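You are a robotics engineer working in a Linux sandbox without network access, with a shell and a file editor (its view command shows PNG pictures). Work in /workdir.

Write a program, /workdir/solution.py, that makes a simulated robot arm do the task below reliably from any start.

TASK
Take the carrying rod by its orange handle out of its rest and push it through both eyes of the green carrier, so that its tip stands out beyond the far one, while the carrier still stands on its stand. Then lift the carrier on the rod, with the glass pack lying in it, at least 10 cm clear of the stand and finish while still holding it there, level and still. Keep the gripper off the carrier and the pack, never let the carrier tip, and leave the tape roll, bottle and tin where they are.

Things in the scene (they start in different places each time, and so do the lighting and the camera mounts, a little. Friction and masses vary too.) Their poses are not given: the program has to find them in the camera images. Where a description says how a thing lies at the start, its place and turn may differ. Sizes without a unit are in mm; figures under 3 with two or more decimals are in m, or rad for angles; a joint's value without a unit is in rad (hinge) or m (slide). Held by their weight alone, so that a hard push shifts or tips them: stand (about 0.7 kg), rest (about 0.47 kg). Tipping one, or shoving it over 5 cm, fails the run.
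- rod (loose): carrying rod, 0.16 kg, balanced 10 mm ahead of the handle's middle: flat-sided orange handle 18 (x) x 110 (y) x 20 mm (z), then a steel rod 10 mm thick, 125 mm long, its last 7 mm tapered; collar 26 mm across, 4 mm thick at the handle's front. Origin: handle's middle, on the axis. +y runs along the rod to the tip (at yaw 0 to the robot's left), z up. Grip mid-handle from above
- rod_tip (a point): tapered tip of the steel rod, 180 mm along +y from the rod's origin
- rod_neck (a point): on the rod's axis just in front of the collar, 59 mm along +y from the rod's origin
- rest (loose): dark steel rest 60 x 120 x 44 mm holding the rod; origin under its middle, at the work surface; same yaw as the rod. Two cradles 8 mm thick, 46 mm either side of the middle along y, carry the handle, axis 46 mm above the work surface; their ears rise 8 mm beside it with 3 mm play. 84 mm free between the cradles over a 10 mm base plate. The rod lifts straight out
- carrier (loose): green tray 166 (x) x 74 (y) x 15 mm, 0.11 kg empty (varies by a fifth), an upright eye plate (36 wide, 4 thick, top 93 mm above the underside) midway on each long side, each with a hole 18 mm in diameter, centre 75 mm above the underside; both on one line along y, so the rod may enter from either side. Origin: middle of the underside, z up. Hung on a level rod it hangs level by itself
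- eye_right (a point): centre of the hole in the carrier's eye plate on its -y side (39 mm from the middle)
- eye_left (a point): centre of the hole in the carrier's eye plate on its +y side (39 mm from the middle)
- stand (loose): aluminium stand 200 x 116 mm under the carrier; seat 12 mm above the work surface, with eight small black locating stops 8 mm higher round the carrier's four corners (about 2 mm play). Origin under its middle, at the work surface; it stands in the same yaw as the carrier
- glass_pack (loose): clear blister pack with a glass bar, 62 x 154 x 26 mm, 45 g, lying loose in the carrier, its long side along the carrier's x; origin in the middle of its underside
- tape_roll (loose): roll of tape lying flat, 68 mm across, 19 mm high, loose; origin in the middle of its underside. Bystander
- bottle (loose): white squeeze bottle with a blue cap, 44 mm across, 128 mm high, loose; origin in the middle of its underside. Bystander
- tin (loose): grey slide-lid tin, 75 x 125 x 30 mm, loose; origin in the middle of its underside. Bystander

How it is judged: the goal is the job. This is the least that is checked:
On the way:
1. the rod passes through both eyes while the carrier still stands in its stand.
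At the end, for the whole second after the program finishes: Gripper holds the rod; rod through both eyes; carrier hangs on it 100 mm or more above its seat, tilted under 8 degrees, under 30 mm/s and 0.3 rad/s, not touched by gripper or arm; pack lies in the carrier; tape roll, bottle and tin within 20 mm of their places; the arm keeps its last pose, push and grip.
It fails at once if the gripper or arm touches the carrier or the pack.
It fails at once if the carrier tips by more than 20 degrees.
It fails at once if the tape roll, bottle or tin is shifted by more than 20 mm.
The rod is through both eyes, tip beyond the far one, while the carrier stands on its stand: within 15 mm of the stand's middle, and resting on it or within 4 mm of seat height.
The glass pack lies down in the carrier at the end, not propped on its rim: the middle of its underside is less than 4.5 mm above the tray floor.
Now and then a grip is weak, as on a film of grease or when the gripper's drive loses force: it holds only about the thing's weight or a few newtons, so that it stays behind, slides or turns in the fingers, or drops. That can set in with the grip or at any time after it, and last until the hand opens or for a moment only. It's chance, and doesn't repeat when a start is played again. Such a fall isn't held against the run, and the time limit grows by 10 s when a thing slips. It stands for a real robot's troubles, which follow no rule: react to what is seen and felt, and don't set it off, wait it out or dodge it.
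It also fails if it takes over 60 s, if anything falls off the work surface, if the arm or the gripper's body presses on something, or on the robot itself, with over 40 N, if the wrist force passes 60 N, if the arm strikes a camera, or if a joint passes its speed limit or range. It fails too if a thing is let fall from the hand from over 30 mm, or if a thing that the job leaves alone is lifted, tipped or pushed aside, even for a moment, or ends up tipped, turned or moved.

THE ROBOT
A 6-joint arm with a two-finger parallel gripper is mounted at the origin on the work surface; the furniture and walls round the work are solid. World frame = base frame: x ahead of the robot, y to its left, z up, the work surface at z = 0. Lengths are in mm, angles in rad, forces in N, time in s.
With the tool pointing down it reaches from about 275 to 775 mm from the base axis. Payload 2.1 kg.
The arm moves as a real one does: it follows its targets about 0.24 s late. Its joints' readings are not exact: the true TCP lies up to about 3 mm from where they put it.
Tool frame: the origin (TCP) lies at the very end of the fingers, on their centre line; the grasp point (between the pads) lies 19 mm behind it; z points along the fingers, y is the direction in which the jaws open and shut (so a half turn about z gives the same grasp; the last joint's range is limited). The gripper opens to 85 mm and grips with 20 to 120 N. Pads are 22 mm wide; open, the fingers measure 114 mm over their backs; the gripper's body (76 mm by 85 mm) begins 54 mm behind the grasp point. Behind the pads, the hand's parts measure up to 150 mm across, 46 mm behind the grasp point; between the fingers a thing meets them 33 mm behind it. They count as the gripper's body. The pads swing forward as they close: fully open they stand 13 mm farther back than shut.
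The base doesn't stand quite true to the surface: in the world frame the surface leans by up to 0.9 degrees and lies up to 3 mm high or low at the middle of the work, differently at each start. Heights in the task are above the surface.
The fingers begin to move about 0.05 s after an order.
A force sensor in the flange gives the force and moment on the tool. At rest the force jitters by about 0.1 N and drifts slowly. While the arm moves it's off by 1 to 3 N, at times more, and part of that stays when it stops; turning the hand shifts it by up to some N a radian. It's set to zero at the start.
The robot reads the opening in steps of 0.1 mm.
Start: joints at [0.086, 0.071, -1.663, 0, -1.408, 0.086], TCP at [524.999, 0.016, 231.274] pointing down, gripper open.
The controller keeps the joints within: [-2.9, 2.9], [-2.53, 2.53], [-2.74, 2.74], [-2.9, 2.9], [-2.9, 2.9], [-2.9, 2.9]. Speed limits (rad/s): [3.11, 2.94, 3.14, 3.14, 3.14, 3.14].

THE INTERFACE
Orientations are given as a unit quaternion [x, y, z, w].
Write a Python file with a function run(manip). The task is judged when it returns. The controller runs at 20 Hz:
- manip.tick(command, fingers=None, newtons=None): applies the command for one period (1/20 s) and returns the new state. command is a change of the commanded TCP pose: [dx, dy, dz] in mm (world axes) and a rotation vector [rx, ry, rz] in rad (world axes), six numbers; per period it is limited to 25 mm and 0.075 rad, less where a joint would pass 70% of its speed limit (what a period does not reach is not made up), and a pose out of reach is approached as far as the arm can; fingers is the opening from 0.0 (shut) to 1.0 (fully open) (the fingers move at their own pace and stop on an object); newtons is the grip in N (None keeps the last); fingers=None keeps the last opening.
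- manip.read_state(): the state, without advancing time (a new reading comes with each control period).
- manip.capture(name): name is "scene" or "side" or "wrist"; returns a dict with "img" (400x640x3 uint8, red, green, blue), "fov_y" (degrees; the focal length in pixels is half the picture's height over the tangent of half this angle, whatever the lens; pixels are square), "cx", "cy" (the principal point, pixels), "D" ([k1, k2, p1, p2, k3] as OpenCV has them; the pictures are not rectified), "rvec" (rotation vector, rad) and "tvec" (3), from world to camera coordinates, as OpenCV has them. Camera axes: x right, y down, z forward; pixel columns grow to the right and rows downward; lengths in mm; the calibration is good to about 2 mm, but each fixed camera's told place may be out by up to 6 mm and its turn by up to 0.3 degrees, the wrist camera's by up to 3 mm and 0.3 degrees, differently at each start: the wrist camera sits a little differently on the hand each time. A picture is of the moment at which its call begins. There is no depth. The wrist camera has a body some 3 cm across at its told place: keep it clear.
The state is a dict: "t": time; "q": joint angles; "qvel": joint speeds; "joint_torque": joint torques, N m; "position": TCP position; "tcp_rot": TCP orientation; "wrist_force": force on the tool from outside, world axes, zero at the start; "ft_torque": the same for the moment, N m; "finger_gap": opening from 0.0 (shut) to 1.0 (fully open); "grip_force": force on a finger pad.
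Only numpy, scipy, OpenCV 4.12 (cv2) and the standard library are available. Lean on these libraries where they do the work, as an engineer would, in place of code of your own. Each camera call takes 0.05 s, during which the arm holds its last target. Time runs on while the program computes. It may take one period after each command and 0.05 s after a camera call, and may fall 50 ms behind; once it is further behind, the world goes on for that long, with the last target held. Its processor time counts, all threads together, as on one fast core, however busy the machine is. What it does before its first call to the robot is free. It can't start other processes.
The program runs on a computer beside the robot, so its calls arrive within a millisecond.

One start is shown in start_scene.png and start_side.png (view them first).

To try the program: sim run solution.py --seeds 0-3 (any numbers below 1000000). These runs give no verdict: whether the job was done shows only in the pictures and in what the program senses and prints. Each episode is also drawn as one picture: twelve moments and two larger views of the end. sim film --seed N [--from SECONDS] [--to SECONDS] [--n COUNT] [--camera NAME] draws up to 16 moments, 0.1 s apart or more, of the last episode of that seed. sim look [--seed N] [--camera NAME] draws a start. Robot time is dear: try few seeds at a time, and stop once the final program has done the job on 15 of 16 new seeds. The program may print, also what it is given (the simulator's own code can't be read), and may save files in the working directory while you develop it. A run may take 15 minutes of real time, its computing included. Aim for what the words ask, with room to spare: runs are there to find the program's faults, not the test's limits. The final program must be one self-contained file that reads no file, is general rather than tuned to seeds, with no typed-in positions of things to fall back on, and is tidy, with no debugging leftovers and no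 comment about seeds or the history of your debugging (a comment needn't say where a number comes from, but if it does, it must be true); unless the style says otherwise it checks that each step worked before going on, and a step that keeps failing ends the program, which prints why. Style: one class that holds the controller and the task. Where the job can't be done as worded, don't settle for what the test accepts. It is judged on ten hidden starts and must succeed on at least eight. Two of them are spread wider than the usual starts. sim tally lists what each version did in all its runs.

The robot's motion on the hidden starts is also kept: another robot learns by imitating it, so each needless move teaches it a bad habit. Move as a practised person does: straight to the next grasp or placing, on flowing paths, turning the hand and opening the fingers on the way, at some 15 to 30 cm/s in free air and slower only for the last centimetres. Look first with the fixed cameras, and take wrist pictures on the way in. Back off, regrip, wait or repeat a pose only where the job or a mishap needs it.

```bash
cd /workdir; ls -la; sim --help; nproc; python3 -c "import cv2,scipy,numpy;print(cv2.__version__,scipy.__version__,numpy.__version__)"
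```

View /workdir/start_scene.png

View /workdir/start_side.png

```text
total 796
drwxr-xr-x  3 agent agent   4096 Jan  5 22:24 .
drwxr-xr-x 23 root  root    4096 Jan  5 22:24 ..
drwxr-xr-x  2 agent agent   4096 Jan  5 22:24 pics
-rw-r--r--  1 agent agent 391902 Jan  1  1970 start_scene.png
-rw-r--r--  1 agent agent 405917 Jan  1  1970 start_side.png
usage: sim [-h] {run,look,film,tally} ...

positional arguments:
  {run,look,film,tally}

options:
  -h, --help            show this help message and exit
4
4.12.0 1.16.1 2.3.5
```

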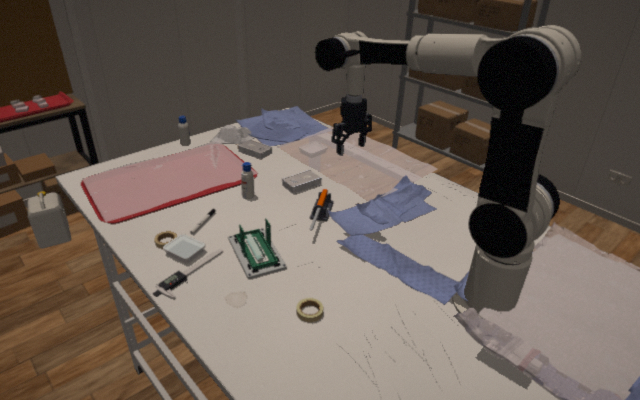

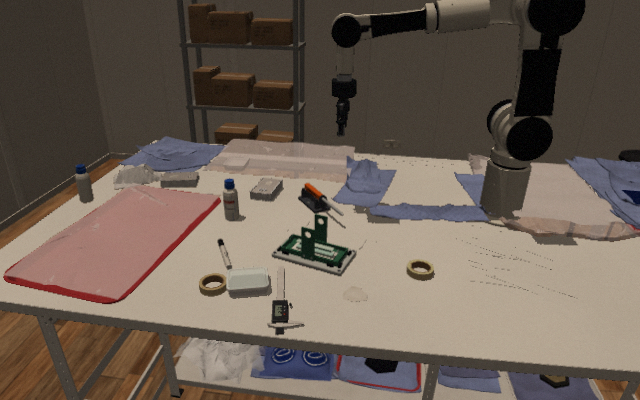

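```bash
cd /workdir; for c in run look film tally; do sim $c --help; done; ls pics; sim look --seed 1 --camera wrist; python3 -c "import matplotlib; print('mpl')"
```

```text
usage: sim run [-h] [--seeds SEEDS] [--film] program

positional arguments:
  program

options:
  -h, --help     show this help message and exit
  --seeds SEEDS
  --film
usage: sim look [-h] [--seed SEED] [--camera CAMERA]

options:
  -h, --help       show this help message and exit
  --seed SEED
  --camera CAMERA
usage: sim film [-h] [--seed SEED] [--from START] [--to STOP] [--n N]
                [--camera CAMERA]

options:
  -h, --help       show this help message and exit
  --seed SEED
  --from START
  --to STOP
  --n N
  --camera CAMERA
usage: sim tally [-h] [program]

positional arguments:
  program

options:
  -h, --help  show this help message and exit
picture: /workdir/pics/look_1.png
Traceback (most recent call last):
  File "<string>", line 1, in <module>
    import matplotlib; print('mpl')
    ^^^^^^^^^^^^^^^^^
ModuleNotFoundError: No module named 'matplotlib'
```

View /workdir/pics/look_1.png

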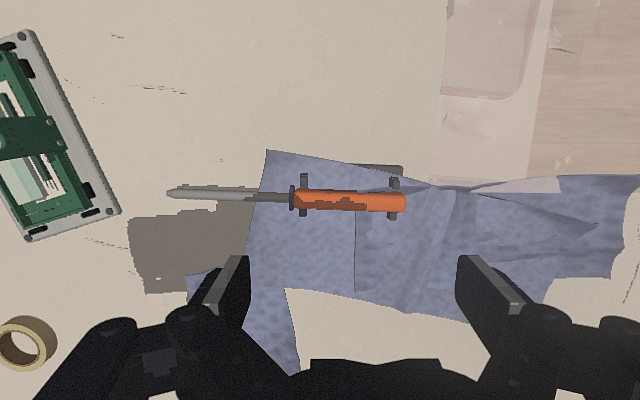

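```bash
cd /workdir; mkdir -p dev data; cat > dev/probe0.py <<'E'
import pickle, time, os, numpy as np
def run(manip):
    s=manip.read_state()
    d={n:manip.capture(n) for n in ("scene","side","wrist")}
    d['state']=s
    tag="%08x"%(hash(tuple(np.round(np.ravel(d['scene']['tvec']),3)))&0xffffffff)
    pickle.dump(d,open(f'/workdir/data/s_{tag}.pkl','wb'))
    print('TAG',tag)
    import cv2
    for n in ("scene","side","wrist"):
        c=d[n]; R=cv2.Rodrigues(np.array(c['rvec'],float))[0]
        print(n,c['fov_y'],c['cx'],c['cy'],np.round(c['D'],3),np.round(-R.T@np.ravel(c['tvec']),1),np.round(R[2],3))
    print(s)
E
time sim run dev/probe0.py --seeds 0-11 > dev/p0.log; head -40 dev/p0.log; grep -n TAG dev/p0.log; ls data pics
```

```text
seed 0: ran (1.45 s)
  peaks (forces smoothed over 0.04 s; joint_speed as a share of its limit): {'wrist_N': 0.01, 'joint_speed': 0.0}
  printed:
    TAG f2dbb2e9
    scene 46.80522117617328 310.7754496155571 204.3763833329056 [-0.054  0.     0.     0.     0.   ] [-332.   917.2  857.4] [ 0.619 -0.554 -0.556]
    side 48.32167253335566 323.3370541078038 199.1008283155045 [-0.071  0.     0.     0.     0.   ] [ 418.4 1327.3  674.8] [ 0.101 -0.89  -0.445]
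    wrist 60.25822480794852 323.4382632282598 196.3574236246282 [-0.005  0.     0.     0.     0.   ] [593.8  14.  374. ] [-0.274  0.001 -0.962]
    {'t': 0.0, 'q': array([ 8.64755044e-02,  7.09326622e-02, -1.66369315e+00,  8.27359767e-05,
           -1.40770891e+00,  8.64260772e-02]), 'qvel': array([ 1.46010583e-03, -9.69790218e-04, -2.73586332e-03, -1.12911461e-03,
           -3.14532060e-03, -7.41502707e-05]), 'joint_torque': array([-1.92671199e-01, -2.41730153e+01,  2.13954050e+01, -8.19994820e-01,
            1.04872226e-02,  4.93670191e-03]), 'position': array([5.24814348e+02, 1.34835236e-02, 2.30899727e+02]), 'tcp_rot': array([ 9.99999930e-01,  1.79825177e-05, -3.73171474e-04, -8.62799186e-06]), 'wrist_force': array([0., 0., 0.]), 'ft_torque': array([-5.97932999e-05, -8.41310832e-04,  5.08917672e-04]), 'grip_force': 0.0, 'finger_gap': 0.9993676814988289}
seed 1: ran (1.45 s)
  peaks (forces smoothed over 0.04 s; joint_speed as a share of its limit): {'wrist_N': 0.01, 'joint_speed': 0.0}
  printed:
    TAG f073af96
    scene 46.80522117617328 310.7754496155571 204.3763833329056 [-0.054  0.     0.     0.     0.   ] [-305.5  943.4  860.8] [ 0.627 -0.544 -0.557]
    side 48.32167253335566 323.3370541078038 199.1008283155045 [-0.071  0.     0.     0.     0.   ] [ 444.3 1338.5  685.9] [ 0.078 -0.887 -0.454]
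    wrist 60.25822480794852 323.4382632282598 196.3574236246282 [-0.005  0.     0.     0.     0.   ] [593.7  13.9 374.2] [-0.274  0.001 -0.962]
    {'t': 0.0, 'q': array([ 8.65074498e-02,  7.06437002e-02, -1.66374170e+00,  4.68936345e-05,
           -1.40770381e+00,  8.65172463e-02]), 'qvel': array([-0.00065866,  0.00033177, -0.00238744, -0.00018516,  0.00288907,
            0.0024962 ]), 'joint_torque': array([-6.02098480e-02, -2.74474013e+01,  2.14725831e+01, -8.01786499e-01,
            5.44810970e-02,  1.14400159e-02]), 'position': array([5.24814962e+02, 1.88269260e-02, 2.31028524e+02]), 'tcp_rot': array([ 9.99999969e-01, -8.71030229e-06, -2.49350495e-04, -1.59569875e-06]), 'wrist_force': array([0., 0., 0.]), 'ft_torque': array([0.00975127, 0.00650047, 0.00367439]), 'grip_force': 0.0, 'finger_gap': 0.9993676814988289}
seed 2: ran (1.45 s)
  peaks (forces smoothed over 0.04 s; joint_speed as a share of its limit): {'wrist_N': 0.01, 'joint_speed': 0.0}
  printed:
    TAG ce938ab0
    scene 46.80522117617328 310.7754496155571 204.3763833329056 [-0.054  0.     0.     0.     0.   ] [-339.2  915.1  861.6] [ 0.627 -0.544 -0.558]
    side 48.32167253335566 323.3370541078038 199.1008283155045 [-0.071  0.     0.     0.     0.   ] [ 439.  1325.7  691.9] [ 0.105 -0.881 -0.461]
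    wrist 60.25822480794852 323.4382632282598 196.3574236246282 [-0.005  0.     0.     0.     0.   ] [593.7  13.9 374.2] [-0.274  0.001 -0.962]
    {'t': 0.0, 'q': array([ 8.65567784e-02,  7.06452039e-02, -1.66371907e+00,  7.97501838e-05,
           -1.40773588e+00,  8.65449069e-02]), 'qvel': array([-0.00092102, -0.00144398,  0.00213502,  0.00120458,  0.00189189,
           -0.00231181]), 'joint_torque': array([-2.17139549e-01, -2.80046689e+01,  2.13800625e+01, -8.23931525e-01,
            5.10755674e-03, -8.90828265e-03]), 'position': array([5.24812493e+02, 5.50207387e-02, 2.31037272e+02]), 'tcp_rot': array([ 9.99999967e-01, -5.46765998e-07, -2.56202306e-04, -1.72622733e-05]), 'wrist_force': array([0., 0., 0.]), 'ft_torque': array([-0.00014969,  0.00141665,  0.00106828]), 'grip_force': 0.0, 'finger_gap': 0.9993676814988289}
seed 3: ran (1.45 s)
  peaks (forces smoothed over 0.04 s; joint_speed as a share of its limit): {'wrist_N': 0.01, 'joint_speed': 0.0}
  printed:
    TAG 9adfea82
    scene 46.80522117617328 310.7754496155571 204.3763833329056 [-0.054  0.     0.     0.     0.   ] [-340.1  932.   848.6] [ 0.639 -0.545 -0.542]
    side 48.32167253335566 323.3370541078038 199.1008283155045 [-0.071  0.     0.     0.     0.   ] [ 407.7 1327.5  677.8] [ 0.118 -0.881 -0.458]
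    wrist 60.25822480794852 323.4382632282598 196.3574236246282 [-0.005  0.     0.     0.     0.   ] [593.8  13.9 374. ] [-0.274  0.001 -0.962]
4:    TAG f2dbb2e9
15:    TAG f073af96
26:    TAG ce938ab0
37:    TAG 9adfea82
48:    TAG eb98639d
59:    TAG ac2d7b2c
70:    TAG 9b6ffb37
81:    TAG 4e86f0f3
92:    TAG 6db08d6b
103:    TAG 50c8aeca
114:    TAG f76dbe6b
125:    TAG 23c543ba
data:
s_23c543ba.pkl
s_4e86f0f3.pkl
s_50c8aeca.pkl
s_6db08d6b.pkl
s_9adfea82.pkl
s_9b6ffb37.pkl
s_ac2d7b2c.pkl
s_ce938ab0.pkl
s_eb98639d.pkl
s_f073af96.pkl
s_f2dbb2e9.pkl
s_f76dbe6b.pkl

pics:
look_1.png

real	0m31.346s
user	0m0.054s
sys	0m0.008s
```

```bash
cd /workdir; i=0; for t in $(grep TAG dev/p0.log | awk '{print $2}'); do mv data/s_$t.pkl data/start$i.pkl; i=$((i+1)); done
cat > dev/mos.py <<'E'
import pickle,cv2,numpy as np
D=[pickle.load(open(f'data/start{i}.pkl','rb')) for i in range(12)]
def grid(L,c): return np.vstack([np.hstack(L[i:i+c]) for i in range(0,len(L),c)])
cv2.imwrite('pics/m_wrist.png',grid([d['wrist']['img'][...,::-1] for d in D],3))
cv2.imwrite('pics/m_side.png',grid([cv2.resize(d['side']['img'][140:320,170:470,::-1],None,fx=2,fy=2,interpolation=cv2.INTER_CUBIC) for d in D],3))
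cv2.imwrite('pics/m_scene.png',grid([cv2.resize(d['scene']['img'][150:330,140:440,::-1],None,fx=2,fy=2,interpolation=cv2.INTER_CUBIC) for d in D],3))
E
python3 dev/mos.py
```

View /workdir/pics/m_wrist.png

View /workdir/pics/m_side.png

View /workdir/pics/m_scene.png

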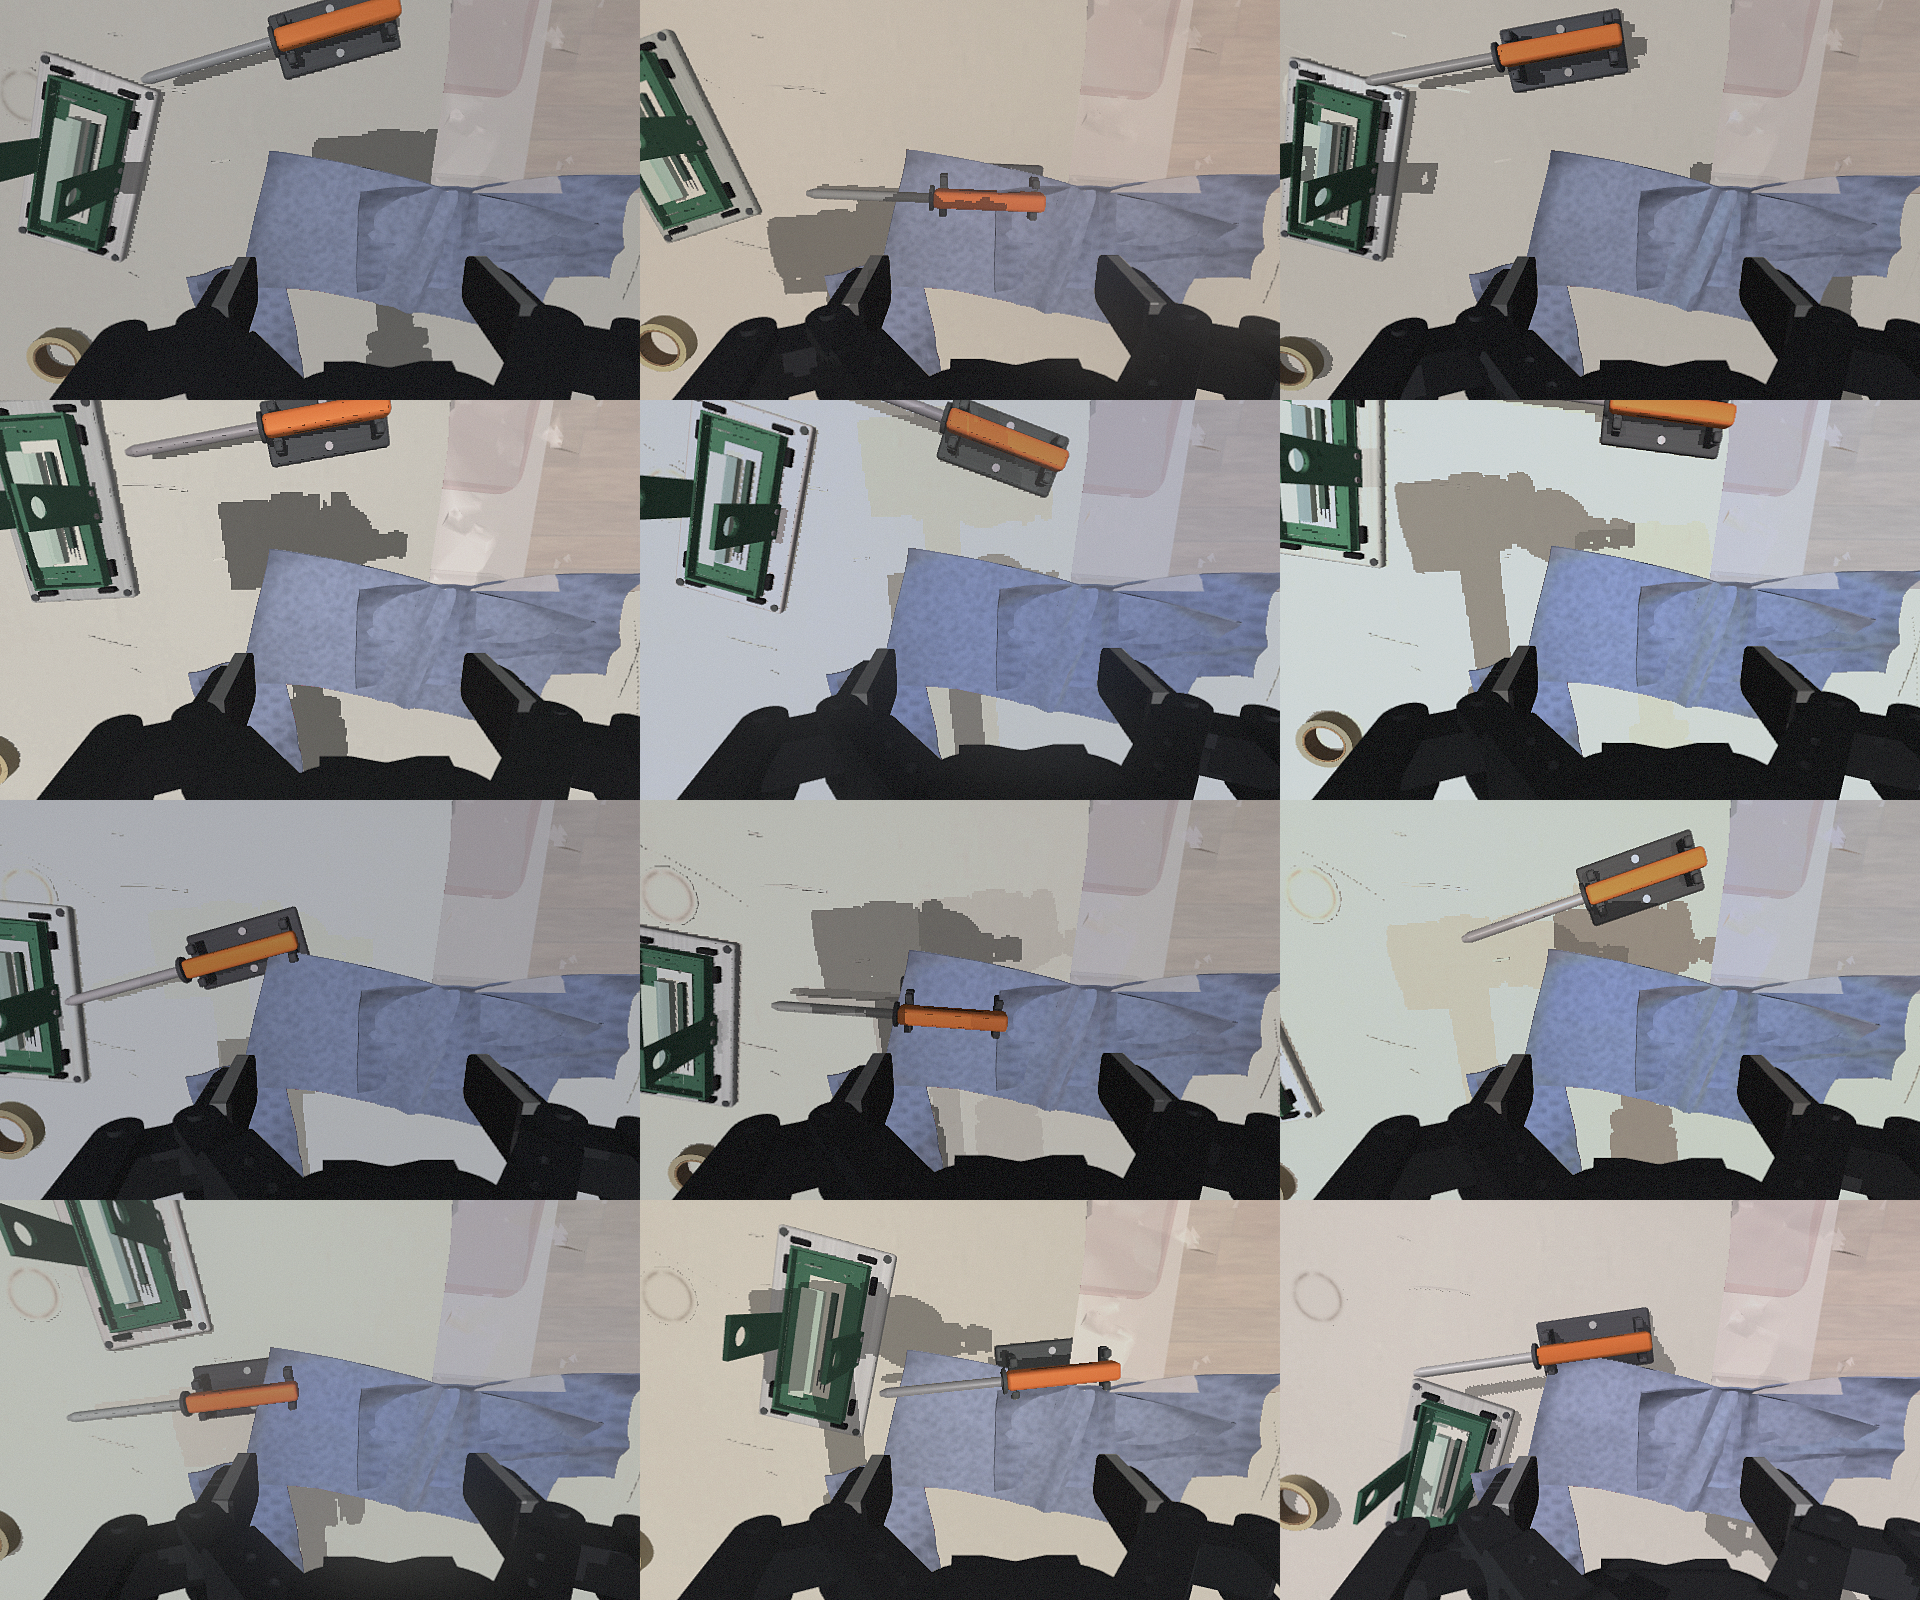

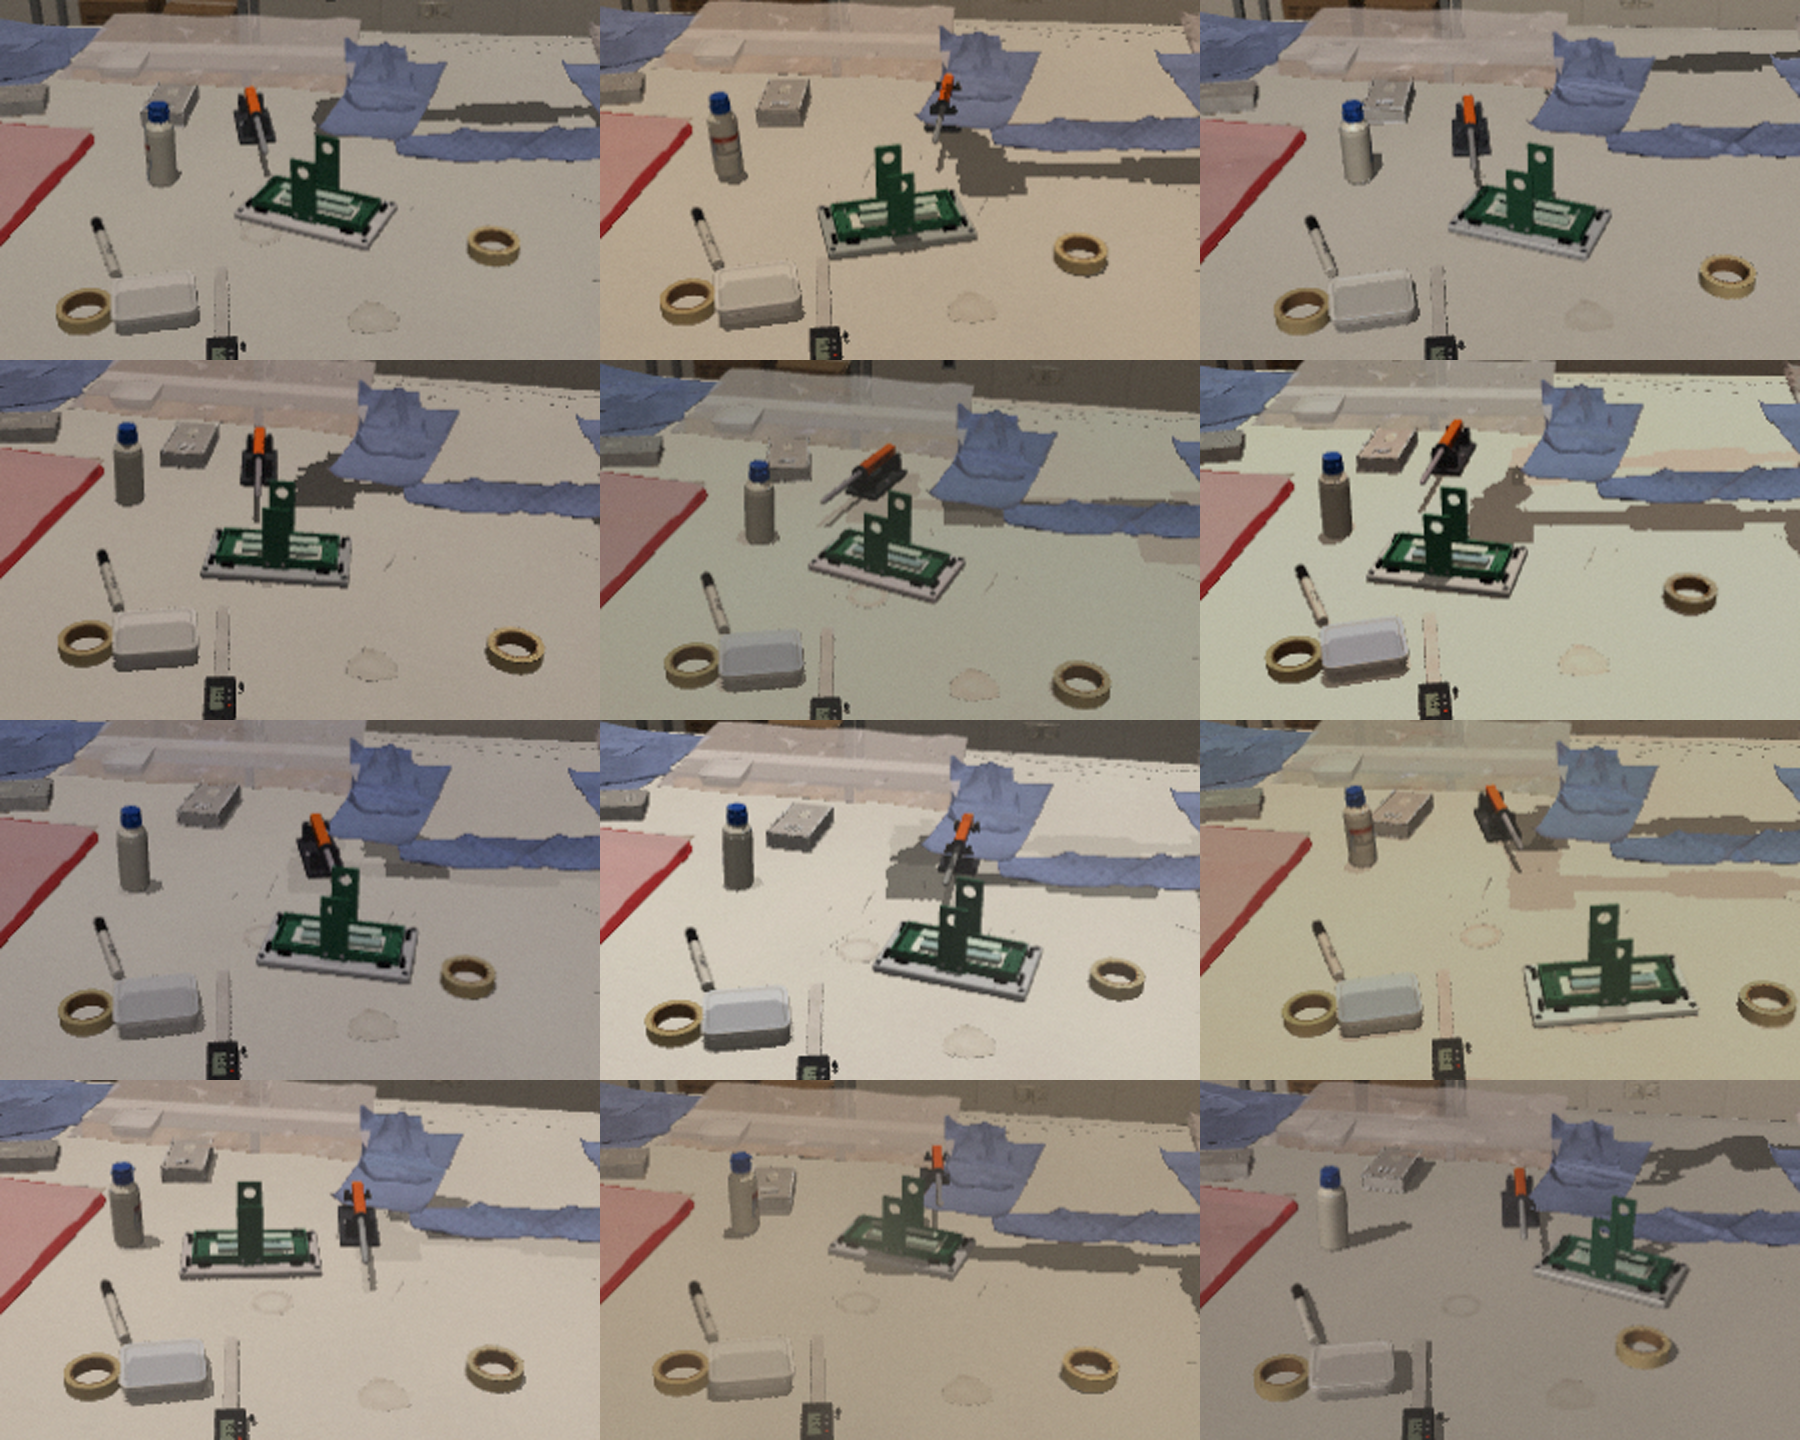

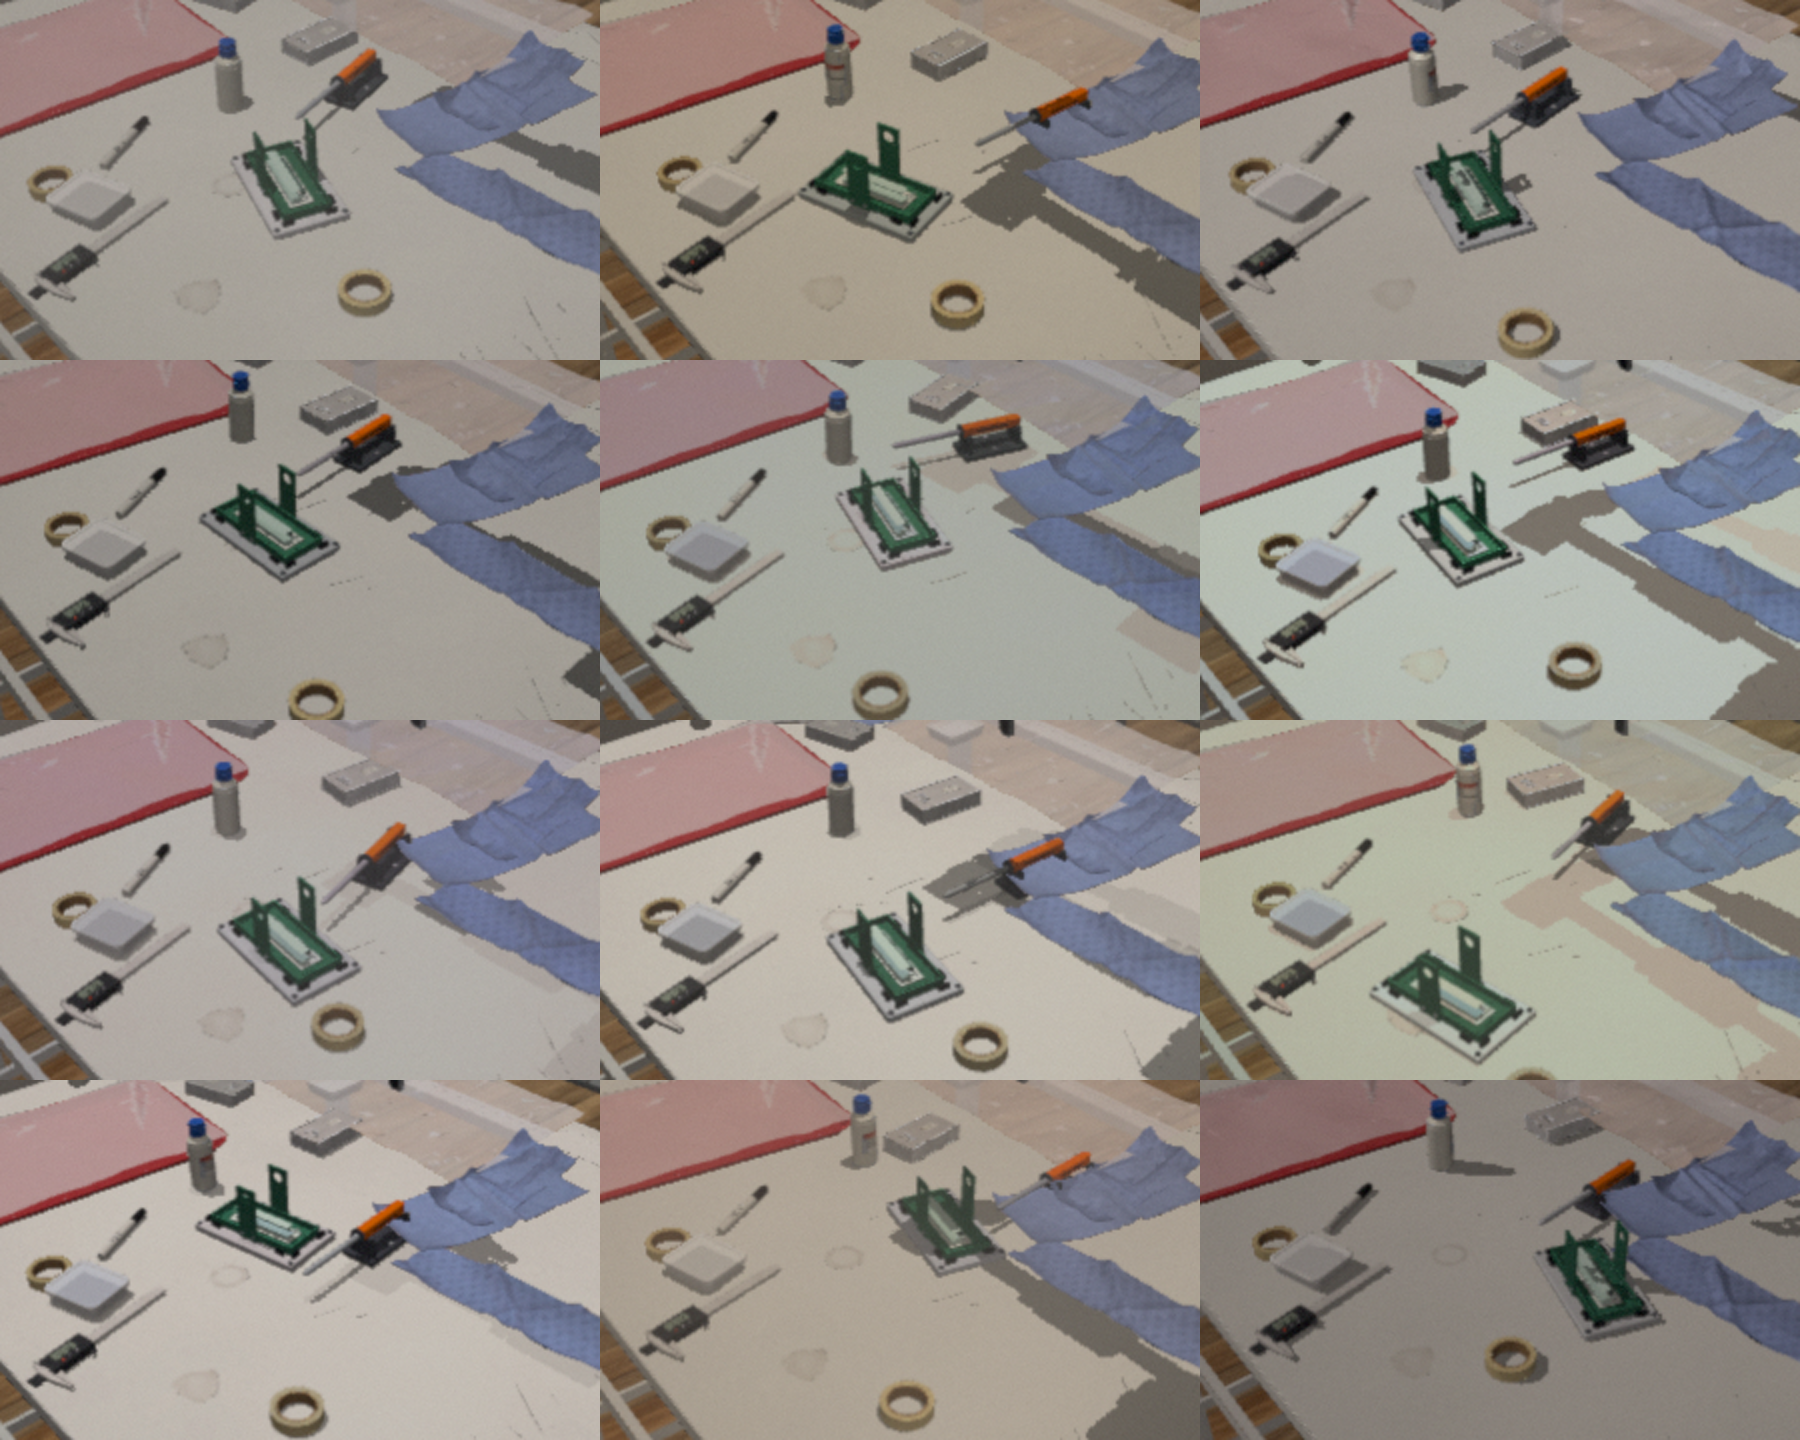

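```bash
cd /workdir; cat > dev/z.py <<'E'
import pickle,cv2,numpy as np
D=[pickle.load(open(f'data/start{i}.pkl','rb')) for i in range(12)]
z=lambda im,f:cv2.resize(im[...,::-1],None,fx=f,fy=f,interpolation=cv2.INTER_NEAREST)
a=np.hstack([z(D[4]['wrist']['img'][0:220,0:200],4),z(D[10]['wrist']['img'][20:240,70:270],4)])
b=np.hstack([z(D[8]['wrist']['img'][20:150,170:440],4),z(D[1]['side']['img'][160:290,260:390],4)])
cv2.imwrite('pics/z.png',np.vstack([a,b]))
def grid(L,c): return np.vstack([np.hstack(L[i:i+c]) for i in range(0,len(L),c)])
L=[]
for i in (1,5,8,10):
  for n in ('scene','side','wrist'):
    im=cv2.GaussianBlur(D[i][n]['img'].astype(np.float32),(0,0),.7);r,g,b=cv2.split(im)
    gr=(g-r)/(g+r+10); o=(r-g)/(r+g+10); o2=(g-b)/(g+b+10)
    L.append(np.clip(np.dstack([0*g+g/600,gr/.35,np.minimum(o,o2*1.5)/.35])*255,0,255).astype(np.uint8))
cv2.imwrite('pics/z2.png',grid(L,3))
E
python3 dev/z.py
```

View /workdir/pics/z.png

View /workdir/pics/z2.png

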